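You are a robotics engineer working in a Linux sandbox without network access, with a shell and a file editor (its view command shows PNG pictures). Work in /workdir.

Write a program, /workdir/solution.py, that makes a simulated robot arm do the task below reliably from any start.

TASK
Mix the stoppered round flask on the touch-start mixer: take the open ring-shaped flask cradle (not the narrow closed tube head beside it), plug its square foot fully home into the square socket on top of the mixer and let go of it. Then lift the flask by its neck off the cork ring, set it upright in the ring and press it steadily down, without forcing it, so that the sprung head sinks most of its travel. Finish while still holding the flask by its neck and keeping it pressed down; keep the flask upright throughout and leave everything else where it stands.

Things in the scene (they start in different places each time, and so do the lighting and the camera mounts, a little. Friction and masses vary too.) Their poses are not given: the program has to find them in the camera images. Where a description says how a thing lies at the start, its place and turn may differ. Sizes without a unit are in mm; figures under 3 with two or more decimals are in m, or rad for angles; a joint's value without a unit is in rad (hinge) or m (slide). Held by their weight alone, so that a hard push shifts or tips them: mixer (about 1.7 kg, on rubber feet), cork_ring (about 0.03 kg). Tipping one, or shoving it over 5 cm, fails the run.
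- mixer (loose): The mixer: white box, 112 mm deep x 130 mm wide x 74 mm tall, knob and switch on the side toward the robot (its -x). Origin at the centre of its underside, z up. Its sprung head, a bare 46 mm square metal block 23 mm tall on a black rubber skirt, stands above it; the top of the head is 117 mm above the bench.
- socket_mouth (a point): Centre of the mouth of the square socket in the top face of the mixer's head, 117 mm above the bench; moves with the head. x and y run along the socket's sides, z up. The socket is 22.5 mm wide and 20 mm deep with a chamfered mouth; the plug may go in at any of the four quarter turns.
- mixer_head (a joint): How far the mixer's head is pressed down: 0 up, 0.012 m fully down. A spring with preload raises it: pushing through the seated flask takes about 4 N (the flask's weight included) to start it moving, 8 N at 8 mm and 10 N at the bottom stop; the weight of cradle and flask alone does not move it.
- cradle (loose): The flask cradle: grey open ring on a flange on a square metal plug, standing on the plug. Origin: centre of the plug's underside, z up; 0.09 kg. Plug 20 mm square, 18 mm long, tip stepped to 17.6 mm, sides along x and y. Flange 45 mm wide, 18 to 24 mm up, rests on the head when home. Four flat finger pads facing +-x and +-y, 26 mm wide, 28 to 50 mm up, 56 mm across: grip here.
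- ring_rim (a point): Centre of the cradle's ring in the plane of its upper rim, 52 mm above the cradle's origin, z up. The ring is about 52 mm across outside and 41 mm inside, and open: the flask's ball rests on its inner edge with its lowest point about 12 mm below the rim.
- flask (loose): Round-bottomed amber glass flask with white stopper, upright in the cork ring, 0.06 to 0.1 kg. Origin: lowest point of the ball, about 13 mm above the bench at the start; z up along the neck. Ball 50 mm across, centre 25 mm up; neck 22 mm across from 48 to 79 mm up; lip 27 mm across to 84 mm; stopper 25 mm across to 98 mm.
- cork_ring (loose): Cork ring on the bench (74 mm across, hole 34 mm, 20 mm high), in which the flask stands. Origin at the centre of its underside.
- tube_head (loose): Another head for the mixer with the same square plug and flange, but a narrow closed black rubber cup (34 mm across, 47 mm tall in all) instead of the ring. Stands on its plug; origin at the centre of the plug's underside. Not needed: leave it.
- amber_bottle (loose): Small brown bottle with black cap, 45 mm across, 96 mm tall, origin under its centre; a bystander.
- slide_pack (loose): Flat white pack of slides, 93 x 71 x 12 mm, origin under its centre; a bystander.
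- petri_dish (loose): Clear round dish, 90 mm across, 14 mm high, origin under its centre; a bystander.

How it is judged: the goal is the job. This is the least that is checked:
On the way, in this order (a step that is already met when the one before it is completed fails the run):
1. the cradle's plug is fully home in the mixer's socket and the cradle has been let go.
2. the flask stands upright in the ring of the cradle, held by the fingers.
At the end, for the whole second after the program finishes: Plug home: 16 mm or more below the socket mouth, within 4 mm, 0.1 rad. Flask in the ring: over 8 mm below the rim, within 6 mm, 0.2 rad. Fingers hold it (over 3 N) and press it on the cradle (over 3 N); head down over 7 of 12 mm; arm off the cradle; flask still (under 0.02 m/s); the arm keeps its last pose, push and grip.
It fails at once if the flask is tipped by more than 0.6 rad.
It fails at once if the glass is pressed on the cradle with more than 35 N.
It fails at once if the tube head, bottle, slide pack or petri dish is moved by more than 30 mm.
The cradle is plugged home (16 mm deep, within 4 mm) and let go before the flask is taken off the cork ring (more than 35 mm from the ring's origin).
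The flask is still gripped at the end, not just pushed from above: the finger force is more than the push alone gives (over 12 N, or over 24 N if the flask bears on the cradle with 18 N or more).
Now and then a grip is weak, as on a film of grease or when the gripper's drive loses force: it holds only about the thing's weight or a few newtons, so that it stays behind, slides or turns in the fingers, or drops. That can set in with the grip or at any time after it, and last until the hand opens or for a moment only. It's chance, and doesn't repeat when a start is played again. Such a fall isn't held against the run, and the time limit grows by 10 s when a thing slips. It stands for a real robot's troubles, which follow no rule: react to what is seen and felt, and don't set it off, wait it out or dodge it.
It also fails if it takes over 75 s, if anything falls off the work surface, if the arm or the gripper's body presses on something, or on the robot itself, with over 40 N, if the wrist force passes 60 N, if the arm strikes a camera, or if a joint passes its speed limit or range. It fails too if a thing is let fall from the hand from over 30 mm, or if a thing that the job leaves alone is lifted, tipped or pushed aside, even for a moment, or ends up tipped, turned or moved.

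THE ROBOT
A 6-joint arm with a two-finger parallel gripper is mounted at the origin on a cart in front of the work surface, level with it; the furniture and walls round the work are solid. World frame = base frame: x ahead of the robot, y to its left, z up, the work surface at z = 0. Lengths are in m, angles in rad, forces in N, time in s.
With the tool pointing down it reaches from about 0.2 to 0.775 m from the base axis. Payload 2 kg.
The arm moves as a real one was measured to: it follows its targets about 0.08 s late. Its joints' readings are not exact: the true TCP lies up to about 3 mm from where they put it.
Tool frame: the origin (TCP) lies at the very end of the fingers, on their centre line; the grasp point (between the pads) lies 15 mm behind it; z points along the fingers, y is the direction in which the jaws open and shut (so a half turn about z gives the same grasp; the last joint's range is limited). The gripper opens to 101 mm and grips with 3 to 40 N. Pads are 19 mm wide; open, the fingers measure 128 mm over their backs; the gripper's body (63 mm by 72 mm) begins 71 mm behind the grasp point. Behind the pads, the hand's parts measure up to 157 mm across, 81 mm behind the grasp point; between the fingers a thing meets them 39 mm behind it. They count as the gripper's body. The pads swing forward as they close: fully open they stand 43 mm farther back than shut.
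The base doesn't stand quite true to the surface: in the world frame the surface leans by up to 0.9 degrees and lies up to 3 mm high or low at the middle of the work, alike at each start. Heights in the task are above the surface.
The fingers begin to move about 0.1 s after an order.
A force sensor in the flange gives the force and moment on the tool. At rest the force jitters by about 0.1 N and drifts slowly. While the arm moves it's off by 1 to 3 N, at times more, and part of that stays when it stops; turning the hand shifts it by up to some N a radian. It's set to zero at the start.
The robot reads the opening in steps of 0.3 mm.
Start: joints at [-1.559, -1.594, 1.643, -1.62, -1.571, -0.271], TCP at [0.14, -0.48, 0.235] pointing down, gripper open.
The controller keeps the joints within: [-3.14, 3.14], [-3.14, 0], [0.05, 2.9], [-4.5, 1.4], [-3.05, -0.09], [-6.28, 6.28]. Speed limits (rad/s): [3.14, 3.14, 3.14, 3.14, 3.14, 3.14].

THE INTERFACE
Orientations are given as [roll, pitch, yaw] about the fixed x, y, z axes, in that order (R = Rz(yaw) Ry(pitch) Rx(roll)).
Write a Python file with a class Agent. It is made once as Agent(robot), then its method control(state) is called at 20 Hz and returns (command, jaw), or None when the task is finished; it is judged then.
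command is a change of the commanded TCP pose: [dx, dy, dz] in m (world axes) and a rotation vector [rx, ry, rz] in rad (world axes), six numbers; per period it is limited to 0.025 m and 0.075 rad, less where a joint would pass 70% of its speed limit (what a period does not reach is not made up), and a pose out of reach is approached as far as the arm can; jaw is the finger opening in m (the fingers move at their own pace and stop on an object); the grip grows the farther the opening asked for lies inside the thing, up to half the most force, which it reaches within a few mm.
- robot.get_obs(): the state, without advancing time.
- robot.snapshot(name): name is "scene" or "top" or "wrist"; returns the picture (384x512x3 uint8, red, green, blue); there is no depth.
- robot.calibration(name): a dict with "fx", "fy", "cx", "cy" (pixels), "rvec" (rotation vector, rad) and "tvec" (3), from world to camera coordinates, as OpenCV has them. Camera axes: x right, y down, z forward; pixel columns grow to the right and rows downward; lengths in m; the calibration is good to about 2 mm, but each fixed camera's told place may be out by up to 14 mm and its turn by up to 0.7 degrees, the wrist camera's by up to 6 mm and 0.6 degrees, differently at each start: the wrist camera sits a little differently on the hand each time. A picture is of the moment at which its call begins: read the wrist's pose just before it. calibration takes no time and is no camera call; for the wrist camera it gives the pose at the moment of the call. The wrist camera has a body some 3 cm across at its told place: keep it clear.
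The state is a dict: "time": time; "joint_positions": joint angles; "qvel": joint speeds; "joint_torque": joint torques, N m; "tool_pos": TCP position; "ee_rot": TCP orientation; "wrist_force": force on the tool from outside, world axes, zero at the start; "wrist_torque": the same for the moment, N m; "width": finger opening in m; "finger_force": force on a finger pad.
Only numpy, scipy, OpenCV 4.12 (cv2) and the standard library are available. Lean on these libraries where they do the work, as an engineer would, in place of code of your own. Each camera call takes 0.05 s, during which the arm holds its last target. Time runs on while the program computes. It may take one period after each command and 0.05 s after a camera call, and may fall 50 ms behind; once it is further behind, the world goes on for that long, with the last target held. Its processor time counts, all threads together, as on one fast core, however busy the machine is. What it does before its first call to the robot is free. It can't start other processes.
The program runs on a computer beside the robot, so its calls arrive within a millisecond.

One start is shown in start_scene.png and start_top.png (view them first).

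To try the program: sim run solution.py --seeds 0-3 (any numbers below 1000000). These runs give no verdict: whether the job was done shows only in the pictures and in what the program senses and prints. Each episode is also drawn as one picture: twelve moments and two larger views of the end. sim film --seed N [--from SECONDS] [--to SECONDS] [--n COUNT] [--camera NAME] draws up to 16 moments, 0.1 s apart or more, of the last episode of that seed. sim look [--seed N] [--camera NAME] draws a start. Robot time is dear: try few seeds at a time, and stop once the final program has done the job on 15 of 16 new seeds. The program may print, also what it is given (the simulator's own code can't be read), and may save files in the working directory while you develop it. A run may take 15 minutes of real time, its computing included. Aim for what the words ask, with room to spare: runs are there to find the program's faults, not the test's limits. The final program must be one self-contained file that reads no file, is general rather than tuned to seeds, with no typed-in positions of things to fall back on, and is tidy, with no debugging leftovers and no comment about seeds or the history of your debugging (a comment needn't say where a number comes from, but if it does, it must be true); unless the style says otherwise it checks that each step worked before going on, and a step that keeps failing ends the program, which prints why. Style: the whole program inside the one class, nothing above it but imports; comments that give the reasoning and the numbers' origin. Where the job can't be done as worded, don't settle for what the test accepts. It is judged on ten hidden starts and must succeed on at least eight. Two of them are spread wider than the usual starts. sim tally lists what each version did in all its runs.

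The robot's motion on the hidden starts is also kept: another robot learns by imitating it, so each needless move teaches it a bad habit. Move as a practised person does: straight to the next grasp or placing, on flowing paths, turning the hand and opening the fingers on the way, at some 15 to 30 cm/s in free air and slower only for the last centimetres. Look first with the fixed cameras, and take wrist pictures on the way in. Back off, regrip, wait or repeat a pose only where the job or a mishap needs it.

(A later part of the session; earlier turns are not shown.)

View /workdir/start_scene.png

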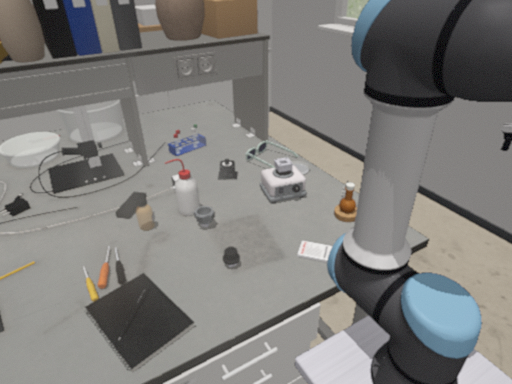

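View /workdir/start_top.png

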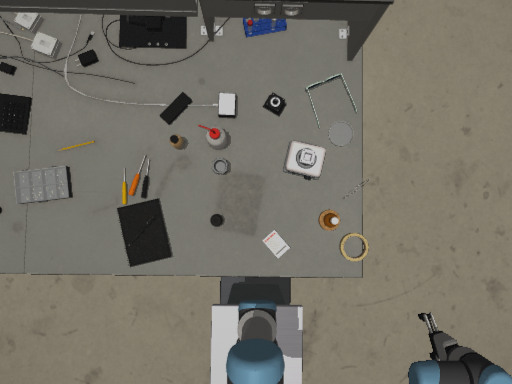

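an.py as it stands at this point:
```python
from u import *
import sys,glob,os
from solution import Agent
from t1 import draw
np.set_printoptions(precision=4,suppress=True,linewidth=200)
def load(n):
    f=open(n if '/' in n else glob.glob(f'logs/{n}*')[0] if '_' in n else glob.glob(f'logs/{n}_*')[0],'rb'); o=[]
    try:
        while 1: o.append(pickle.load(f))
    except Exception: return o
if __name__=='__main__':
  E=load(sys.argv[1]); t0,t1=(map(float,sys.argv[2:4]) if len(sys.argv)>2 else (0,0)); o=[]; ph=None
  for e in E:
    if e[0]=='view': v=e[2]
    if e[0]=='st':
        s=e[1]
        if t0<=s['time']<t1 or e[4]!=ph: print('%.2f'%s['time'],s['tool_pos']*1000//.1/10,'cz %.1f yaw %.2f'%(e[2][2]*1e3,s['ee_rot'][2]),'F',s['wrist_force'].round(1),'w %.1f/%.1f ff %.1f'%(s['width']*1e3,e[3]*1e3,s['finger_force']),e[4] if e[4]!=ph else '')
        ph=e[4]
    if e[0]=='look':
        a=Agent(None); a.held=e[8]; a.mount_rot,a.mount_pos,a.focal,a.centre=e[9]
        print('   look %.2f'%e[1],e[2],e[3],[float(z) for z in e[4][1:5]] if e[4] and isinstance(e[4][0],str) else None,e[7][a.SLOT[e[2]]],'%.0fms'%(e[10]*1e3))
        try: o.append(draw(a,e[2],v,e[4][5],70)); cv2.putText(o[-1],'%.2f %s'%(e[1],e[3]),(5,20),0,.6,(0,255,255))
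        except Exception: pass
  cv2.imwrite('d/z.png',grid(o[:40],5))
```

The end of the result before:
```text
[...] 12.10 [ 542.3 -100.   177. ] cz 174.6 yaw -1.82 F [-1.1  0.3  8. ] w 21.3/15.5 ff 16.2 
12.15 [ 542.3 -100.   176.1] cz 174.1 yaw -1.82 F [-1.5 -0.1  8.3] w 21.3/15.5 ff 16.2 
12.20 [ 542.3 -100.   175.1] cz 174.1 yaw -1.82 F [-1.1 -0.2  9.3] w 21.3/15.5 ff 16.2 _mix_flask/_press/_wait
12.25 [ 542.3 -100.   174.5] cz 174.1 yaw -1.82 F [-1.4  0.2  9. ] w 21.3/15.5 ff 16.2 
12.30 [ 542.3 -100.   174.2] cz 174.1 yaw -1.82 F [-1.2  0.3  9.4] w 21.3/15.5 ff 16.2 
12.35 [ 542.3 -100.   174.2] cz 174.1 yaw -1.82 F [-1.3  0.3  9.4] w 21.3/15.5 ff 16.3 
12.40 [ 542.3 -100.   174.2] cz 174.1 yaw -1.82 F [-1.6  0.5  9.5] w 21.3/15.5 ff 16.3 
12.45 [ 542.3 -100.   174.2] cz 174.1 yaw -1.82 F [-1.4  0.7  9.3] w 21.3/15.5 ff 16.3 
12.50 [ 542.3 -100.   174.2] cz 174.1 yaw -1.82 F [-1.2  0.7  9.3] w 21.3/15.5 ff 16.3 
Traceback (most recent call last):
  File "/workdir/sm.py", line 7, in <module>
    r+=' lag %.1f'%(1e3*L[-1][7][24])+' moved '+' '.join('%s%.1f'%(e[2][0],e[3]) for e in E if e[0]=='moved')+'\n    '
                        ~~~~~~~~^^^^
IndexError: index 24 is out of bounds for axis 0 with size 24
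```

```bash
cd /workdir && python3 sm.py 28 29 30 31; python3 an.py 29 8 23 | grep -v look | cut -c1-150 | sed -n 1,330p
```

```text
28: T 12.5 looks 26 fail [(5.6, 'screws'), (5.8, 'screws')] ming c 0.40 m 0.41 s 1.00 f 0.46 lag 12.1 moved c0.3
     touch cradle +0.1 touch flask -0.2 | grip 0.65s rise 0.1 w 21.3 ff 15.7 peakF 3.1 | end F 9.1 ff 16.3 w 21.3 sunk 10.7 vis 10.8 (0.61)
29: T 20.9 looks 26 fail [(5.7, 'screws'), (6.0, 'screws')] ming c 0.44 m 0.57 s 1.00 f 0.45 lag 11.0 moved c0.6
     touch cradle -0.2 touch flask +0.3 touch flask +1.0 touch flask +0.5 | grip 4.40s rise 126.7 w 21.6 ff 14.8 peakF 3.9 | end F 9.8 ff 15.0 w 21.6 sunk 10.7 vis 11.4 (0.72)
30: T 12.6 looks 27 fail [(5.5, 'screws'), (5.8, 'screws')] ming c 0.48 m 0.39 s 1.00 f 0.44 lag 8.5 moved c0.9
     touch cradle -0.9 touch flask -0.4 | grip 0.65s rise 0.1 w 21.6 ff 15.4 peakF 1.9 | end F 8.9 ff 15.6 w 21.6 sunk 10.5 vis 10.1 (0.57)
31: T 14.7 looks 26 fail [] ming c 0.40 m 0.70 s 1.00 f 0.77 lag 2.6 moved c0.4
     touch cradle -0.5 touch flask -0.0 | grip 1.35s rise 0.5 w 21.3 ff 15.6 peakF 3.8 | end F 9.4 ff 16.2 w 21.3 sunk 10.5 vis 12.1 (0.72)
0.00 [ 139.5 -480.2  234.9] cz 235.0 yaw -1.29 F [0. 0. 0.] w 100.8/66.0 ff 0.0 _reach/_travel
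3.95 [544.1 175.7  14.9] cz 18.0 yaw -0.99 F [0.3 0.5 0.6] w 65.9/51.0 ff 0.0 _fit_cradle/_fingers_settled
4.15 [544.3 175.8  14.2] cz 19.7 yaw -0.99 F [-0.2 -0.1  7.2] w 55.7/51.0 ff 18.7 _fit_cradle/_carry/_travel
7.15 [ 498.7 -140.8  117. ] cz 116.0 yaw -2.05 F [-1.2  0.9  4.5] w 55.7/66.0 ff 22.0 _fit_cradle/_let_go/_fingers_settled
7.35 [ 498.8 -140.8  115.5] cz 117.8 yaw -2.05 F [-1.3  0.7  0.8] w 65.6/66.0 ff 0.0 _reach/_travel
8.05 [ 463.3 -162.2  186.3] cz 189.8 yaw -2.05 F [ 0.5  1.5 -0.1] w 54.5/39.0 ff 0.0 
8.10 [ 455.2 -167.2  187.6] cz 189.7 yaw -2.05 F [0.1 1.5 0.3] w 48.3/39.0 ff 0.0 
8.15 [ 444.5 -174.1  188.6] cz 188.4 yaw -2.05 F [ 1.   1.7 -0.1] w 42.0/39.0 ff 0.0 
8.20 [ 432.9 -181.6  188.9] cz 185.4 yaw -2.05 F [-0.5  0.7  0.3] w 39.2/39.0 ff 0.0 
8.25 [ 421.2 -189.2  188.2] cz 180.3 yaw -2.05 F [-1.2  0.5  0.8] w 38.9/39.0 ff 0.0 
8.30 [ 409.6 -196.7  185.9] cz 173.3 yaw -2.05 F [-1.   0.4  1.2] w 38.9/39.0 ff 0.0 
8.40 [ 393.4 -206.7  179.7] cz 164.5 yaw -2.05 F [0.1 1.5 1.6] w 38.9/39.0 ff 0.0 
8.45 [ 387.7 -210.9  175.3] cz 154.0 yaw -2.05 F [-1.1  0.9  1.9] w 38.9/39.0 ff 0.0 
8.50 [ 381.2 -215.2  167.9] cz 140.8 yaw -2.05 F [-1.1 -0.2  0.6] w 38.9/39.0 ff 0.0 
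8.55 [ 375.8 -218.7  158.2] cz 126.9 yaw -2.05 F [-1.4 -0.7  1.8] w 38.9/39.0 ff 0.0 
8.60 [ 372.1 -221.3  146.3] cz 112.9 yaw -2.05 F [-2.2 -1.2  0.9] w 38.9/39.0 ff 0.0 
8.65 [ 370.1 -222.7  133. ] cz 100.6 yaw -2.05 F [-1.3 -0.   1.8] w 38.9/39.0 ff 0.0 
8.75 [ 368.8 -222.8  112.8] cz 90.0 yaw -2.05 F [-2.   0.9  1.8] w 38.9/39.0 ff 0.0 
8.80 [ 369.6 -223.4  104.8] cz 81.2 yaw -2.05 F [-0.9 -0.2  2.5] w 38.9/39.0 ff 0.0 
8.85 [ 369.8 -223.3   94.7] cz 74.1 yaw -2.05 F [-1.2  0.   1.4] w 38.9/39.0 ff 0.0 
8.90 [ 369.9 -223.1   85.1] cz 68.7 yaw -2.05 F [-1.   0.2 -0.1] w 38.9/39.0 ff 0.0 
8.95 [ 370.  -223.    77.1] cz 65.1 yaw -2.05 F [-1.7  0.   0.1] w 38.9/39.0 ff 0.0 
9.00 [ 370.1 -222.9   70.8] cz 63.1 yaw -2.05 F [-0.5  0.4 -0.1] w 38.9/39.0 ff 0.0 
9.05 [ 370.2 -222.9   66.3] cz 61.1 yaw -2.05 F [-1.5  0.4  0.3] w 38.9/39.0 ff 0.0 
9.10 [ 370.3 -222.9   63.4] cz 60.1 yaw -2.05 F [-1.2 -0.3  0. ] w 38.9/39.0 ff 0.0 
9.15 [ 370.4 -223.    61.3] cz 59.5 yaw -2.05 F [-0.9 -0.1  0.5] w 38.9/39.0 ff 0.0 
9.20 [ 370.5 -223.    59.9] cz 59.4 yaw -2.05 F [-0.9 -0.1  0.7] w 38.9/39.0 ff 0.0 
9.25 [ 370.4 -223.    59. ] cz 59.4 yaw -2.05 F [-1.3  0.2  0.4] w 38.9/29.0 ff 0.0 _mix_flask/_grip_flask/_wait
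9.30 [ 370.5 -223.    58.6] cz 59.4 yaw -2.05 F [-1.   0.6  0.7] w 38.9/27.5 ff 0.0 _mix_flask/_grip_flask
9.35 [ 370.5 -223.1   58.5] cz 59.4 yaw -2.05 F [-0.7  0.6  0.7] w 38.9/26.0 ff 0.0 
9.40 [ 370.5 -223.1   58.5] cz 59.4 yaw -2.05 F [-0.9  0.8  0.7] w 34.1/24.5 ff 0.0 
9.45 [ 370.5 -223.1   58.6] cz 59.4 yaw -2.05 F [-1.   0.7  0.7] w 28.1/23.0 ff 0.0 
9.50 [ 370.5 -223.1   58.6] cz 59.4 yaw -2.05 F [-0.9  0.5  0.7] w 26.1/21.5 ff 0.0 
9.55 [ 370.5 -223.1   58.6] cz 59.4 yaw -2.05 F [-1.2  1.   1. ] w 24.7/20.0 ff 0.4 
9.60 [ 370.6 -223.2   58.6] cz 59.7 yaw -2.05 F [-1.1  0.9  2.8] w 23.3/18.5 ff 4.2 
9.65 [ 370.6 -223.2   58.7] cz 59.7 yaw -2.05 F [-1.   1.1  3.9] w 22.4/17.0 ff 11.2 
9.70 [ 370.6 -223.2   58.9] cz 59.7 yaw -2.05 F [-1.2  0.7  3.2] w 22.2/15.5 ff 14.3 
9.75 [ 370.6 -223.2   59. ] cz 59.7 yaw -2.05 F [-1.5  1.2  2.9] w 22.2/15.5 ff 14.5 _mix_flask/_grip_flask/_fingers_settled
9.80 [ 370.6 -223.2   59. ] cz 59.7 yaw -2.05 F [-1.3  1.2  3. ] w 22.2/15.5 ff 14.5 
9.85 [ 370.6 -223.2   59. ] cz 59.7 yaw -2.05 F [-1.3  1.1  3. ] w 22.2/15.5 ff 14.5 
9.90 [ 370.6 -223.2   59. ] cz 59.7 yaw -2.05 F [-1.2  1.   2.8] w 22.2/15.5 ff 14.5 
9.95 [ 370.6 -223.2   59. ] cz 61.5 yaw -2.05 F [-1.4  1.   2.9] w 22.2/15.5 ff 14.5 _mix_flask/_carry/_travel
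10.00 [ 370.5 -223.1   59.1] cz 65.0 yaw -2.05 F [-1.   1.2  0.6] w 22.2/15.5 ff 15.1 
10.05 [ 370.4 -222.9   60. ] cz 70.2 yaw -2.05 F [-1.1  0.7 -1.5] w 22.2/15.5 ff 15.6 
10.10 [ 370.3 -222.8   62.6] cz 77.2 yaw -2.05 F [-0.3  1.5 -1.5] w 22.2/15.5 ff 15.6 
10.15 [ 370.2 -222.7   66.9] cz 86.0 yaw -2.05 F [-0.4  0.8 -1.5] w 22.2/15.5 ff 15.6 
10.25 [ 370.4 -223.    76.1] cz 96.5 yaw -2.05 F [-0.8  0.3 -2.6] w 22.2/15.5 ff 15.6 
10.30 [ 370.  -222.5   81.6] cz 108.7 yaw -2.05 F [-0.8 -0.2 -3. ] w 22.2/15.5 ff 15.6 
10.35 [ 369.9 -222.4   90.5] cz 122.7 yaw -2.05 F [-0.6  0.  -2.9] w 22.2/15.5 ff 15.6 
10.40 [ 369.9 -222.4  101.8] cz 137.0 yaw -2.05 F [-0.7 -0.  -1.9] w 22.2/15.5 ff 15.6 
10.45 [ 370.  -222.3  114.8] cz 151.4 yaw -2.05 F [-1.1  1.2 -1.7] w 22.2/15.5 ff 15.6 
10.50 [ 370.3 -222.   128.8] cz 165.5 yaw -2.05 F [-0.   0.7 -1.9] w 22.2/15.5 ff 15.6 
10.55 [ 371.1 -221.3  143.1] cz 179.4 yaw -2.05 F [-0.6  0.5 -1.5] w 22.2/15.5 ff 15.6 
10.60 [ 372.4 -220.1  157.4] cz 192.9 yaw -2.05 F [-1.   0.1 -1. ] w 22.2/15.5 ff 15.6 
10.65 [ 374.5 -218.5  171.4] cz 205.4 yaw -2.05 F [-2.2  0.6 -0.4] w 22.2/15.5 ff 15.6 
10.75 [ 379.3 -215.5  191.4] cz 216.8 yaw -2.05 F [-2.2 -0.7 -2.4] w 22.2/15.5 ff 15.6 
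10.80 [ 382.1 -212.7  199.4] cz 225.9 yaw -2.05 F [-2.7 -0.1 -2.7] w 22.2/15.5 ff 15.6 
10.85 [ 387.6 -209.   210. ] cz 232.5 yaw -2.05 F [-2.7 -1.1 -1.1] w 22.2/15.5 ff 15.6 
10.90 [ 395.  -204.4  220.1] cz 236.8 yaw -2.05 F [-2.4  1.  -0.6] w 22.2/15.5 ff 15.6 
10.95 [ 403.7 -198.8  228. ] cz 238.5 yaw -2.05 F [-1.4 -0.5  0.2] w 22.2/15.5 ff 15.6 
11.00 [ 413.6 -192.4  233.6] cz 238.5 yaw -2.05 F [-1.9  0.9  0.5] w 22.2/15.5 ff 15.6 
11.05 [ 424.7 -185.3  236.7] cz 237.9 yaw -2.05 F [-1.8 -0.3  1.1] w 22.2/15.5 ff 15.6 
11.10 [ 436.3 -177.9  237.7] cz 236.7 yaw -2.05 F [-2.2  0.4 -0.8] w 22.2/15.5 ff 15.6 
11.15 [ 448.  -170.4  237.5] cz 234.7 yaw -2.05 F [-1.6  1.4 -0.9] w 22.2/15.5 ff 15.6 
11.20 [ 459.6 -162.9  236.6] cz 231.9 yaw -2.05 F [-1.1  0.3 -0.7] w 22.2/15.5 ff 15.6 
11.25 [ 470.5 -156.   235. ] cz 228.2 yaw -2.05 F [-0.9 -0.3 -1. ] w 22.2/15.5 ff 15.6 
11.30 [ 479.9 -150.   232.6] cz 223.5 yaw -2.05 F [ 0.   1.5 -0.5] w 22.2/15.5 ff 15.6 
11.35 [ 487.6 -145.1  229.3] cz 218.0 yaw -2.05 F [-0.3  1.2  0.3] w 22.2/15.5 ff 15.6 
11.40 [ 493.2 -141.6  225. ] cz 210.2 yaw -2.05 F [-0.8  0.8 -0.5] w 22.2/15.5 ff 15.6 
11.45 [ 496.4 -139.6  219.7] cz 203.3 yaw -2.05 F [-0.7  1.   0.4] w 22.2/15.5 ff 15.6 
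11.50 [ 497.8 -138.9  213.2] cz 198.2 yaw -2.05 F [-0.8  1.2 -0.2] w 22.2/15.5 ff 15.6 
11.55 [ 498.  -138.7  206.3] cz 194.9 yaw -2.05 F [-1.5  0.8 -1.5] w 22.2/15.5 ff 15.6 
11.60 [ 498.  -138.7  200.4] cz 192.9 yaw -2.05 F [-1.   0.6 -1.7] w 22.2/15.5 ff 15.6 
11.65 [ 498.  -138.7  196.1] cz 190.9 yaw -2.05 F [-0.8  0.2 -1. ] w 22.2/15.5 ff 15.6 
11.70 [ 498.  -138.8  193.3] cz 188.9 yaw -2.05 F [-0.8  0.4 -0.9] w 22.2/15.5 ff 15.6 
11.75 [ 498.1 -138.9  191.2] cz 186.9 yaw -2.05 F [-0.6  0.2 -0.2] w 22.2/15.5 ff 15.6 
11.80 [ 498.2 -138.9  189.2] cz 184.9 yaw -2.05 F [-0.7  0.4  0.1] w 22.2/15.5 ff 15.6 
11.85 [ 498.2 -139.   187.2] cz 182.9 yaw -2.05 F [-1.5  0.1  0.1] w 22.2/15.5 ff 15.5 
11.90 [ 498.3 -139.1  185.4] cz 181.9 yaw -2.05 F [-1.3  0.9  4.6] w 22.2/15.5 ff 14.2 _mix_flask/_press/_slide
11.95 [ 498.4 -139.1  183.6] cz 180.9 yaw -2.05 F [-1.3  1.1  5.2] w 22.2/15.5 ff 13.8 
12.00 [ 498.5 -139.2  182.3] cz 179.9 yaw -2.05 F [-1.3  1.1  6.2] w 22.2/15.5 ff 13.6 
12.05 [ 498.5 -139.2  181.2] cz 178.9 yaw -2.05 F [-1.6  1.3  6.3] w 22.2/15.5 ff 13.4 
12.10 [ 498.6 -139.2  180.3] cz 177.9 yaw -2.05 F [-1.9  1.3  7.1] w 22.2/15.5 ff 13.3 
12.15 [ 498.6 -139.3  179.3] cz 176.9 yaw -2.05 F [-1.5  0.9  7.7] w 22.2/15.5 ff 13.1 
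12.20 [ 498.6 -139.3  178.4] cz 176.9 yaw -2.05 F [-1.6  0.7  7.9] w 22.2/15.5 ff 12.9 _mix_flask/_press/_wait
12.25 [ 498.6 -139.3  177.5] cz 176.9 yaw -2.05 F [-1.6  0.8  7.8] w 22.2/15.5 ff 12.8 
12.30 [ 498.6 -139.3  177. ] cz 176.9 yaw -2.05 F [-1.7  0.8  7.9] w 22.2/15.5 ff 12.7 
12.35 [ 498.7 -139.3  176.9] cz 176.9 yaw -2.05 F [-1.4  0.7  8.4] w 22.2/15.5 ff 12.7 
12.40 [ 498.7 -139.3  176.9] cz 176.9 yaw -2.05 F [-1.4  0.7  8.1] w 22.2/15.5 ff 12.7 
12.45 [ 498.7 -139.3  176.9] cz 176.9 yaw -2.05 F [-1.6  0.9  8.3] w 22.2/15.5 ff 12.7 
12.50 [ 498.7 -139.3  176.9] cz 177.9 yaw -2.05 F [-1.5  0.8  7.9] w 22.2/15.5 ff 12.7 _mix_flask/_press/_slide
12.55 [ 498.6 -139.3  177. ] cz 178.9 yaw -2.05 F [-1.5  0.9  7.7] w 22.2/15.5 ff 12.9 
12.60 [ 498.6 -139.3  177.5] cz 179.9 yaw -2.05 F [-1.4  0.5  7.3] w 22.2/15.5 ff 13.0 
12.65 [ 498.6 -139.3  178.4] cz 180.9 yaw -2.05 F [-1.9  1.2  6.4] w 22.2/15.5 ff 13.1 
12.70 [ 498.6 -139.2  179.3] cz 181.9 yaw -2.05 F [-1.4  0.4  5.6] w 22.2/15.5 ff 13.3 
12.75 [ 498.6 -139.2  180.3] cz 182.9 yaw -2.05 F [-1.4  0.8  5.4] w 22.2/15.5 ff 13.4 
12.80 [ 498.5 -139.2  181.3] cz 183.9 yaw -2.05 F [-1.4  0.6  4.7] w 22.2/15.5 ff 13.6 
12.85 [ 498.5 -139.2  182.2] cz 184.9 yaw -2.05 F [-1.6  1.2  4.3] w 22.2/15.5 ff 13.7 
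12.90 [ 498.5 -139.1  183.2] cz 185.9 yaw -2.05 F [-1.8  1.   4. ] w 22.2/15.5 ff 13.9 
12.95 [ 498.5 -139.1  184.1] cz 186.9 yaw -2.05 F [-1.5  0.9  3.1] w 22.2/15.5 ff 14.1 
13.00 [ 498.4 -139.1  185.1] cz 187.9 yaw -2.05 F [-1.6  0.9  3.1] w 22.2/15.5 ff 14.2 
13.05 [ 498.4 -139.1  186.1] cz 188.9 yaw -2.05 F [-0.8  0.7  2.6] w 22.2/15.5 ff 14.4 
13.10 [ 498.3 -139.   186.9] cz 188.9 yaw -2.05 F [-1.   0.7 -0.6] w 22.2/31.0 ff 15.6 _mix_flask/_let_go/_fingers_settled
13.15 [ 498.2 -139.   187.7] cz 188.9 yaw -2.05 F [-1.   0.8 -0.5] w 22.2/31.0 ff 15.6 
13.20 [ 498.2 -139.   188.1] cz 188.9 yaw -2.05 F [-1.1  0.8 -1. ] w 22.2/31.0 ff 15.6 
13.25 [ 498.2 -139.   188.2] cz 188.9 yaw -2.05 F [-1.7  0.7 -0.2] w 27.3/31.0 ff 0.1 
13.30 [ 498.3 -139.   188.3] cz 188.9 yaw -2.05 F [-1.3  0.7  0.1] w 31.0/29.0 ff 0.0 _mix_flask/_grip_flask/_wait
13.35 [ 498.2 -139.   188.3] cz 188.9 yaw -2.05 F [-1.3  0.6 -0.3] w 31.0/27.5 ff 0.0 _mix_flask/_grip_flask
13.40 [ 498.2 -139.   188.3] cz 188.9 yaw -2.05 F [-1.1  0.8 -0.3] w 31.0/26.0 ff 0.0 
13.45 [ 498.2 -139.   188.3] cz 188.9 yaw -2.05 F [-1.2  0.9 -0.1] w 29.0/24.5 ff 0.0 
13.50 [ 498.2 -139.   188.3] cz 188.9 yaw -2.05 F [-1.2  0.6  0.1] w 27.5/23.0 ff 0.1 
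13.55 [ 498.3 -139.   188.3] cz 188.9 yaw -2.05 F [-1.4  0.7  0.8] w 26.1/21.5 ff 3.9 
13.60 [ 498.3 -139.   188.4] cz 188.9 yaw -2.05 F [-1.9  0.8  1.2] w 25.6/20.0 ff 14.7 
13.65 [ 498.3 -139.   188.4] cz 188.9 yaw -2.05 F [-1.4  0.9  1.1] w 25.3/18.5 ff 17.4 
13.70 [ 498.3 -139.   188.4] cz 188.9 yaw -2.05 F [-1.7  0.6  1.1] w 25.3/17.0 ff 17.4 
13.75 [ 498.3 -139.   188.4] cz 188.9 yaw -2.05 F [-1.6  0.5  1.1] w 25.3/15.5 ff 17.4 
13.80 [ 498.3 -139.   188.4] cz 188.9 yaw -2.05 F [-1.6  0.7  0.9] w 25.3/15.5 ff 17.4 _mix_flask/_grip_flask/_fingers_settled
13.85 [ 498.3 -139.   188.4] cz 188.9 yaw -2.05 F [-1.4  0.7  0.7] w 25.3/15.5 ff 17.4 
13.90 [ 498.3 -139.   188.4] cz 188.9 yaw -2.05 F [-1.5  0.6  0.9] w 25.3/15.5 ff 17.5 
13.95 [ 498.3 -139.   188.4] cz 188.9 yaw -2.05 F [-1.6  0.8  0.9] w 25.3/31.0 ff 17.5 
14.00 [ 498.3 -139.   188.4] cz 188.9 yaw -2.05 F [-1.6  0.7  0.8] w 25.3/31.0 ff 17.5 
14.05 [ 498.3 -139.   188.4] cz 188.9 yaw -2.05 F [-1.8  0.7  0.9] w 25.3/31.0 ff 17.5 
14.10 [ 498.2 -139.   188.4] cz 188.9 yaw -2.05 F [-1.4  0.3 -0.1] w 30.1/31.0 ff 0.0 
14.15 [ 498.2 -139.   188.4] cz 188.1 yaw -2.05 F [-1.2  0.4 -0.1] w 31.0/31.0 ff 0.0 _mix_flask/_grip_flask/_slide
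14.20 [ 498.3 -139.   188.3] cz 187.2 yaw -2.05 F [-1.2  0.3  0.3] w 31.0/31.0 ff 0.0 
14.25 [ 498.3 -139.   187.9] cz 186.4 yaw -2.05 F [-1.2  0.7  0.3] w 31.0/31.0 ff 0.0 
14.30 [ 498.3 -139.   187.1] cz 186.4 yaw -2.05 F [-1.4  0.8  0.1] w 31.0/31.0 ff 0.0 _mix_flask/_grip_flask/_wait
14.35 [ 498.3 -139.   186.3] cz 186.4 yaw -2.05 F [-1.4  1.  -0.3] w 31.0/31.0 ff 0.0 
14.40 [ 498.2 -139.   185.9] cz 186.4 yaw -2.05 F [-1.5  0.3  0.2] w 31.0/31.0 ff 0.0 
14.45 [ 498.2 -139.   185.8] cz 186.4 yaw -2.05 F [-1.3  0.4  0.5] w 31.0/29.0 ff 0.0 
14.50 [ 498.3 -139.   185.8] cz 186.4 yaw -2.05 F [-1.5  0.4  0.5] w 31.0/27.5 ff 0.0 _mix_flask/_grip_flask
14.55 [ 498.3 -139.   185.8] cz 186.4 yaw -2.05 F [-1.3  0.3  0.6] w 31.0/26.0 ff 0.0 
14.60 [ 498.3 -139.   185.8] cz 186.4 yaw -2.05 F [-1.4  0.3  0.4] w 29.0/24.5 ff 0.0 
14.65 [ 498.3 -139.   185.8] cz 186.4 yaw -2.05 F [-1.2  0.5  0.6] w 27.5/23.0 ff 0.0 
14.70 [ 498.3 -139.   185.8] cz 186.4 yaw -2.05 F [-1.2  0.5  0.5] w 26.1/21.5 ff 0.0 
14.75 [ 498.3 -139.   185.8] cz 186.4 yaw -2.05 F [-1.3  0.7  0.6] w 24.4/20.0 ff 0.3 
14.80 [ 498.3 -139.1  185.9] cz 186.6 yaw -2.05 F [-1.5  0.5  2.1] w 23.3/18.5 ff 4.0 
14.85 [ 498.4 -139.1  186. ] cz 186.6 yaw -2.05 F [-1.8  0.7  3.4] w 22.4/17.0 ff 10.8 
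14.90 [ 498.4 -139.1  186.2] cz 186.6 yaw -2.05 F [-1.5  0.9  3.2] w 22.2/15.5 ff 14.3 
14.95 [ 498.4 -139.1  186.2] cz 186.6 yaw -2.05 F [-1.6  0.7  2.6] w 22.2/15.5 ff 14.4 _mix_flask/_grip_flask/_fingers_settled
15.00 [ 498.3 -139.1  186.2] cz 186.6 yaw -2.05 F [-1.6  0.8  2.4] w 22.2/15.5 ff 14.4 
15.05 [ 498.3 -139.1  186.2] cz 186.6 yaw -2.05 F [-1.6  0.6  2.5] w 22.2/15.5 ff 14.4 
15.10 [ 498.3 -139.1  186.2] cz 186.6 yaw -2.05 F [-1.5  0.9  2.7] w 22.2/15.5 ff 14.4 
15.15 [ 498.3 -139.1  186.2] cz 187.6 yaw -2.05 F [-1.7  0.7  2.6] w 22.2/15.5 ff 14.4 _mix_flask/_slide
15.20 [ 498.3 -139.   186.3] cz 188.6 yaw -2.05 F [-1.6  0.5  1.3] w 22.2/15.5 ff 14.7 
15.25 [ 498.2 -139.   186.7] cz 189.6 yaw -2.05 F [-1.3  0.7 -0.9] w 22.2/15.5 ff 15.4 
15.30 [ 498.2 -139.   187.5] cz 190.6 yaw -2.05 F [-1.1  0.3 -0.6] w 22.2/15.5 ff 15.6 
15.35 [ 498.2 -139.   188.4] cz 191.6 yaw -2.05 F [-1.4  0.7 -1. ] w 22.2/15.5 ff 15.6 
15.40 [ 498.2 -138.9  189.4] cz 191.6 yaw -2.05 F [-1.2  0.4 -0.9] w 22.2/15.5 ff 15.6 _mix_flask/_wait
15.45 [ 498.2 -139.   190.4] cz 191.6 yaw -2.05 F [-1.3  0.1 -0.7] w 22.2/15.5 ff 15.5 
15.50 [ 498.2 -139.   190.9] cz 191.6 yaw -2.05 F [-1.5  0.6 -0.8] w 22.2/15.5 ff 15.5 
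15.55 [ 498.2 -139.   191. ] cz 190.9 yaw -2.05 F [-1.3  0.7 -0.9] w 22.2/15.5 ff 15.6 _mix_flask/_press/_creep/_slide
15.60 [ 498.2 -139.   190.9] cz 190.2 yaw -2.05 F [-1.3  0.9 -0.8] w 22.2/15.5 ff 15.5 
15.65 [ 498.2 -139.   190.5] cz 189.5 yaw -2.05 F [-0.7  0.9 -0.6] w 22.2/15.5 ff 15.5 
15.70 [ 498.2 -139.   189.9] cz 188.8 yaw -2.05 F [-1.   0.6 -0.5] w 22.2/15.5 ff 15.6 
15.75 [ 498.2 -139.   189.2] cz 188.1 yaw -2.05 F [-0.8 -0.2 -0.5] w 22.2/15.5 ff 15.6 
15.80 [ 498.2 -139.   188.5] cz 187.4 yaw -2.05 F [-1.   0.3 -0.1] w 22.2/15.5 ff 15.6 
15.85 [ 498.2 -139.   187.8] cz 186.7 yaw -2.05 F [-1.3  0.2 -0. ] w 22.2/15.5 ff 15.6 
15.90 [ 498.2 -139.   187.1] cz 186.0 yaw -2.05 F [-1.2 -0.  -0.4] w 22.2/15.5 ff 15.6 
15.95 [ 498.2 -139.   186.4] cz 185.3 yaw -2.05 F [-0.7  0.7  1.8] w 22.2/15.5 ff 14.9 
16.00 [ 498.4 -139.1  185.9] cz 184.3 yaw -2.05 F [-1.1  1.   3.8] w 22.2/15.5 ff 14.2 _mix_flask/_press/_slide
16.05 [ 498.4 -139.1  185.3] cz 183.3 yaw -2.05 F [-1.6  1.2  4.5] w 22.2/15.5 ff 14.1 
16.10 [ 498.4 -139.1  184.5] cz 182.3 yaw -2.05 F [-1.2  1.4  4.2] w 22.2/15.5 ff 13.9 
16.15 [ 498.5 -139.2  183.6] cz 181.3 yaw -2.05 F [-1.4  0.8  5.2] w 22.2/15.5 ff 13.8 
16.20 [ 498.5 -139.2  182.6] cz 180.3 yaw -2.05 F [-1.5  0.8  5.8] w 22.2/15.5 ff 13.6 
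16.25 [ 498.5 -139.2  181.7] cz 179.3 yaw -2.05 F [-1.3  0.7  5.7] w 22.2/15.5 ff 13.5 
16.30 [ 498.5 -139.2  180.7] cz 178.3 yaw -2.05 F [-1.5  0.7  6.5] w 22.2/15.5 ff 13.3 
16.35 [ 498.6 -139.2  179.7] cz 177.3 yaw -2.05 F [-1.1  0.9  7.4] w 22.2/15.5 ff 13.1 
16.40 [ 498.6 -139.3  178.8] cz 177.3 yaw -2.05 F [-1.5  1.1  7.1] w 22.2/15.5 ff 13.0 _mix_flask/_press/_wait
16.45 [ 498.6 -139.3  177.9] cz 177.3 yaw -2.05 F [-1.7  1.2  7.1] w 22.2/15.5 ff 12.8 
16.50 [ 498.6 -139.3  177.4] cz 177.3 yaw -2.05 F [-1.7  0.6  7.8] w 22.2/15.5 ff 12.8 
16.55 [ 498.6 -139.3  177.3] cz 177.3 yaw -2.05 F [-1.8  0.8  7.8] w 22.2/15.5 ff 12.7 
16.60 [ 498.7 -139.3  177.3] cz 177.3 yaw -2.05 F [-1.9  0.8  7.8] w 22.2/15.5 ff 12.8 
16.65 [ 498.7 -139.3  177.3] cz 177.3 yaw -2.05 F [-1.8  0.8  7.5] w 22.2/15.5 ff 12.8 
16.70 [ 498.7 -139.3  177.3] cz 178.3 yaw -2.05 F [-1.8  0.9  7.6] w 22.2/15.5 ff 12.8 _mix_flask/_press/_slide
16.75 [ 498.6 -139.3  177.4] cz 179.3 yaw -2.05 F [-1.7  0.7  6.8] w 22.2/15.5 ff 12.9 
16.80 [ 498.6 -139.3  177.9] cz 180.3 yaw -2.05 F [-1.7  0.6  6.4] w 22.2/15.5 ff 13.0 
16.85 [ 498.6 -139.2  178.8] cz 181.3 yaw -2.05 F [-1.8  1.3  6.6] w 22.2/15.5 ff 13.1 
16.90 [ 498.6 -139.2  179.7] cz 182.3 yaw -2.05 F [-1.6  1.4  6.1] w 22.2/15.5 ff 13.3 
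16.95 [ 498.5 -139.2  180.7] cz 183.3 yaw -2.05 F [-1.7  0.8  5. ] w 22.2/15.5 ff 13.5 
17.00 [ 498.5 -139.2  181.7] cz 184.3 yaw -2.05 F [-1.5  1.2  4.6] w 22.2/15.5 ff 13.6 
17.05 [ 498.5 -139.2  182.6] cz 185.3 yaw -2.05 F [-1.7  0.7  4.4] w 22.2/15.5 ff 13.8 
17.10 [ 498.5 -139.1  183.6] cz 186.3 yaw -2.05 F [-1.7  0.4  3.6] w 22.2/15.5 ff 13.9 
17.15 [ 498.4 -139.1  184.6] cz 187.3 yaw -2.05 F [-1.3  0.1  3.2] w 22.2/15.5 ff 14.1 
17.20 [ 498.4 -139.1  185.5] cz 188.3 yaw -2.05 F [-1.5  0.1  2.6] w 22.2/15.5 ff 14.3 
17.25 [ 498.3 -139.   186.4] cz 188.3 yaw -2.05 F [-1.3  0.2 -0.7] w 21.9/31.0 ff 15.3 _mix_flask/_let_go/_fingers_settled
17.30 [ 498.2 -139.   187.2] cz 188.3 yaw -2.05 F [-1.5  0.3 -1. ] w 21.9/31.0 ff 15.6 
17.35 [ 498.3 -139.   187.6] cz 188.3 yaw -2.05 F [-1.5  0.3 -1.3] w 21.9/31.0 ff 15.6 
17.40 [ 498.2 -139.   187.7] cz 188.3 yaw -2.05 F [-1.6  0.3 -0.7] w 27.0/31.0 ff 0.1 
17.45 [ 498.3 -139.   187.7] cz 188.3 yaw -2.05 F [-1.3 -0.  -0.7] w 31.0/29.0 ff 0.0 _mix_flask/_grip_flask/_wait
17.50 [ 498.2 -139.   187.7] cz 188.3 yaw -2.05 F [-1.4  0.2 -0.8] w 31.0/27.5 ff 0.0 _mix_flask/_grip_flask
17.55 [ 498.2 -139.   187.7] cz 188.3 yaw -2.05 F [-1.   0.4 -0.4] w 31.0/26.0 ff 0.0 
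17.60 [ 498.2 -139.   187.7] cz 188.3 yaw -2.05 F [-1.   0.3 -0.9] w 29.0/24.5 ff 0.0 
17.65 [ 498.2 -139.   187.7] cz 188.3 yaw -2.05 F [-1.   0.4 -0.6] w 27.5/23.0 ff 0.0 
17.70 [ 498.3 -139.   187.8] cz 188.3 yaw -2.05 F [-1.3  0.1  0.3] w 26.1/21.5 ff 3.3 
17.75 [ 498.3 -139.   187.8] cz 188.4 yaw -2.05 F [-1.3  0.5  1.2] w 25.3/20.0 ff 13.1 
17.80 [ 498.3 -139.   187.9] cz 188.5 yaw -2.05 F [-1.5  0.6  1.1] w 25.0/18.5 ff 17.4 
17.85 [ 498.3 -139.   187.9] cz 188.5 yaw -2.05 F [-1.6  0.5  0.4] w 25.0/17.0 ff 17.5 
17.90 [ 498.3 -139.   187.9] cz 188.5 yaw -2.05 F [-1.4  0.3  0.2] w 25.0/15.5 ff 17.6 
17.95 [ 498.3 -139.   188. ] cz 188.5 yaw -2.05 F [-1.2  0.4 -0.1] w 25.0/15.5 ff 17.6 _mix_flask/_grip_flask/_fingers_settled
18.00 [ 498.3 -139.   187.9] cz 188.5 yaw -2.05 F [-1.3  0.4  0. ] w 25.0/15.5 ff 17.6 
18.05 [ 498.2 -139.   187.9] cz 188.5 yaw -2.05 F [-1.3  0.4  0.1] w 25.0/15.5 ff 17.6 
18.10 [ 498.2 -139.   187.9] cz 188.5 yaw -2.05 F [-1.4  0.3  0. ] w 25.0/31.0 ff 17.6 
18.15 [ 498.2 -139.   187.9] cz 188.5 yaw -2.05 F [-1.4  0.3 -0.2] w 25.0/31.0 ff 17.6 
18.20 [ 498.3 -139.   187.9] cz 188.5 yaw -2.05 F [-1.1  0.3 -0.1] w 25.0/31.0 ff 17.6 
18.25 [ 498.2 -139.   187.9] cz 188.5 yaw -2.05 F [-1.1  0.5 -0.5] w 29.8/31.0 ff 0.0 
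18.30 [ 498.2 -139.   187.9] cz 187.6 yaw -2.05 F [-1.   0.5 -0.4] w 31.0/31.0 ff 0.0 _mix_flask/_grip_flask/_slide
18.35 [ 498.3 -139.   187.9] cz 186.8 yaw -2.05 F [-1.   0.2 -0.4] w 31.0/31.0 ff 0.0 
18.40 [ 498.3 -139.   187.4] cz 186.0 yaw -2.05 F [-1.1  0.4 -0.3] w 31.0/31.0 ff 0.0 
18.45 [ 498.3 -139.   186.7] cz 186.0 yaw -2.05 F [-1.7  0.4 -0.7] w 31.0/31.0 ff 0.0 _mix_flask/_grip_flask/_wait
18.50 [ 498.3 -139.   185.9] cz 186.0 yaw -2.05 F [-1.   0.6  0.1] w 31.0/31.0 ff 0.0 
18.55 [ 498.2 -139.   185.5] cz 186.0 yaw -2.05 F [-1.   0.4 -0. ] w 31.0/31.0 ff 0.0 
18.60 [ 498.2 -139.   185.4] cz 186.0 yaw -2.05 F [-1.1  0.6  0.2] w 31.0/29.0 ff 0.0 
18.65 [ 498.3 -139.   185.4] cz 186.0 yaw -2.05 F [-0.9  0.8  0.2] w 31.0/27.5 ff 0.0 _mix_flask/_grip_flask
18.70 [ 498.3 -139.   185.4] cz 186.0 yaw -2.05 F [-0.9  0.3  0.1] w 31.0/26.0 ff 0.0 
18.75 [ 498.3 -139.   185.4] cz 186.0 yaw -2.05 F [-1.2  0.5  0.4] w 29.0/24.5 ff 0.0 
18.80 [ 498.3 -139.   185.4] cz 186.0 yaw -2.05 F [-1.1  0.6  0. ] w 27.5/23.0 ff 0.0 
18.85 [ 498.3 -139.   185.4] cz 186.0 yaw -2.05 F [-1.   0.6  0. ] w 26.1/21.5 ff 0.0 
18.90 [ 498.3 -139.   185.4] cz 186.0 yaw -2.05 F [-1.2  0.7  0.3] w 24.4/20.0 ff 0.0 
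18.95 [ 498.3 -139.   185.4] cz 186.1 yaw -2.05 F [-1.   0.7  1.4] w 23.3/18.5 ff 2.1 
19.00 [ 498.4 -139.1  185.6] cz 186.1 yaw -2.05 F [-1.6  0.7  2.4] w 22.2/17.0 ff 7.9 
19.05 [ 498.4 -139.1  185.7] cz 186.1 yaw -2.05 F [-1.4  0.8  1.9] w 21.6/15.5 ff 14.8 
19.10 [ 498.4 -139.1  185.7] cz 186.1 yaw -2.05 F [-1.2  0.4  1.8] w 21.6/15.5 ff 14.8 _mix_flask/_grip_flask/_fingers_settled
19.15 [ 498.4 -139.1  185.7] cz 186.1 yaw -2.05 F [-1.2  0.8  2. ] w 21.6/15.5 ff 14.8 
19.20 [ 498.3 -139.1  185.7] cz 186.1 yaw -2.05 F [-1.5  0.5  2.2] w 21.6/15.5 ff 14.8 
19.25 [ 498.3 -139.1  185.7] cz 186.1 yaw -2.05 F [-1.4  0.5  1.9] w 21.6/15.5 ff 14.8 
19.30 [ 498.3 -139.1  185.7] cz 187.1 yaw -2.05 F [-1.3  0.8  2.1] w 21.6/15.5 ff 14.8 _mix_flask/_slide
19.35 [ 498.3 -139.   185.7] cz 188.1 yaw -2.05 F [-1.4  0.5  0.9] w 21.6/15.5 ff 14.8 
19.40 [ 498.2 -139.   186.2] cz 189.1 yaw -2.05 F [-1.3  0.6 -1. ] w 21.6/15.5 ff 14.8 
19.45 [ 498.2 -139.   187. ] cz 190.1 yaw -2.05 F [-1.6  0.7 -1. ] w 21.6/15.5 ff 14.8 
19.50 [ 498.2 -139.   187.9] cz 191.1 yaw -2.05 F [-1.   0.8 -0.9] w 21.6/15.5 ff 14.8 
19.55 [ 498.2 -139.   188.9] cz 191.1 yaw -2.05 F [-1.5  0.2 -0.8] w 21.6/15.5 ff 14.8 _mix_flask/_wait
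19.60 [ 498.2 -139.   189.9] cz 191.1 yaw -2.05 F [-1.   0.5 -0.7] w 21.6/15.5 ff 14.8 
19.65 [ 498.2 -139.   190.3] cz 191.1 yaw -2.05 F [-0.6  0.3 -0.8] w 21.6/15.5 ff 14.8 
19.70 [ 498.2 -139.   190.5] cz 190.4 yaw -2.05 F [-0.8  0.3 -1.3] w 21.6/15.5 ff 14.8 _mix_flask/_press/_creep/_slide
19.75 [ 498.2 -139.   190.4] cz 189.7 yaw -2.05 F [-1.   0.1 -1. ] w 21.6/15.5 ff 14.8 
19.80 [ 498.2 -139.   190. ] cz 189.0 yaw -2.05 F [-0.7  0.2 -1. ] w 21.6/15.5 ff 14.8 
19.85 [ 498.2 -139.   189.4] cz 188.3 yaw -2.05 F [-1.   0.  -1.1] w 21.6/15.5 ff 14.8 
19.90 [ 498.2 -139.   188.7] cz 187.6 yaw -2.05 F [-0.9 -0.2 -0.8] w 21.6/15.5 ff 14.8 
19.95 [ 498.2 -139.   188. ] cz 186.9 yaw -2.05 F [-0.9  0.2 -0.8] w 21.6/15.5 ff 14.8 
20.00 [ 498.2 -139.   187.3] cz 186.2 yaw -2.05 F [-1.1  0.5 -0.8] w 21.6/15.5 ff 14.8 
20.05 [ 498.2 -139.   186.6] cz 185.5 yaw -2.05 F [-1.   0.2 -0.4] w 21.6/15.5 ff 14.8 
20.10 [ 498.2 -139.   185.9] cz 184.8 yaw -2.05 F [-0.8  0.3  0.6] w 21.6/15.5 ff 14.8 
20.15 [ 498.4 -139.1  185.4] cz 183.8 yaw -2.05 F [-1.3  0.7  3.7] w 21.6/15.5 ff 14.9 _mix_flask/_press/_slide
20.20 [ 498.4 -139.1  184.8] cz 182.8 yaw -2.05 F [-1.2  0.8  4.5] w 21.6/15.5 ff 14.9 
20.25 [ 498.4 -139.1  184. ] cz 181.8 yaw -2.05 F [-1.5  1.5  4.8] w 21.6/15.5 ff 14.9 
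20.30 [ 498.4 -139.2  183.1] cz 180.8 yaw -2.05 F [-1.9  1.1  4.8] w 21.6/15.5 ff 14.9 
20.35 [ 498.5 -139.2  182.1] cz 179.8 yaw -2.05 F [-2.   1.   5.7] w 21.6/15.5 ff 14.9 
20.40 [ 498.5 -139.2  181.1] cz 178.8 yaw -2.05 F [-1.8  0.3  6.1] w 21.6/15.5 ff 14.9 
20.45 [ 498.5 -139.2  180.2] cz 177.8 yaw -2.05 F [-1.9  0.5  6.3] w 21.6/15.5 ff 14.9 
20.50 [ 498.5 -139.2  179.2] cz 176.8 yaw -2.05 F [-2.5  1.2  7.1] w 21.6/15.5 ff 14.9 
20.55 [ 498.6 -139.3  178.2] cz 175.8 yaw -2.05 F [-2.3  0.8  7.8] w 21.6/15.5 ff 14.9 
20.60 [ 498.6 -139.3  177.3] cz 174.9 yaw -2.05 F [-2.5  0.8  8.1] w 21.6/15.5 ff 15.0 
20.65 [ 498.6 -139.3  176.3] cz 174.9 yaw -2.05 F [-2.6  0.8  8.3] w 21.6/15.5 ff 15.0 _mix_flask/_press/_wait
20.70 [ 498.6 -139.3  175.5] cz 174.9 yaw -2.05 F [-2.6  1.1  8.4] w 21.6/15.5 ff 15.0 
20.75 [ 498.6 -139.3  175.1] cz 174.9 yaw -2.05 F [-2.4  1.2  8.7] w 21.6/15.5 ff 15.0 
20.80 [ 498.6 -139.3  175. ] cz 174.9 yaw -2.05 F [-2.6  1.5  9.2] w 21.6/15.5 ff 15.0 
20.85 [ 498.6 -139.3  175. ] cz 174.9 yaw -2.05 F [-2.7  1.4  9.1] w 21.6/15.5 ff 15.0 
20.90 [ 498.6 -139.3  175. ] cz 174.9 yaw -2.05 F [-3.   1.3  9. ] w 21.6/15.5 ff 15.0 
20.95 [ 498.6 -139.3  175. ] cz 174.9 yaw -2.05 F [-2.8  1.4  9. ] w 21.6/15.5 ff 15.0
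```

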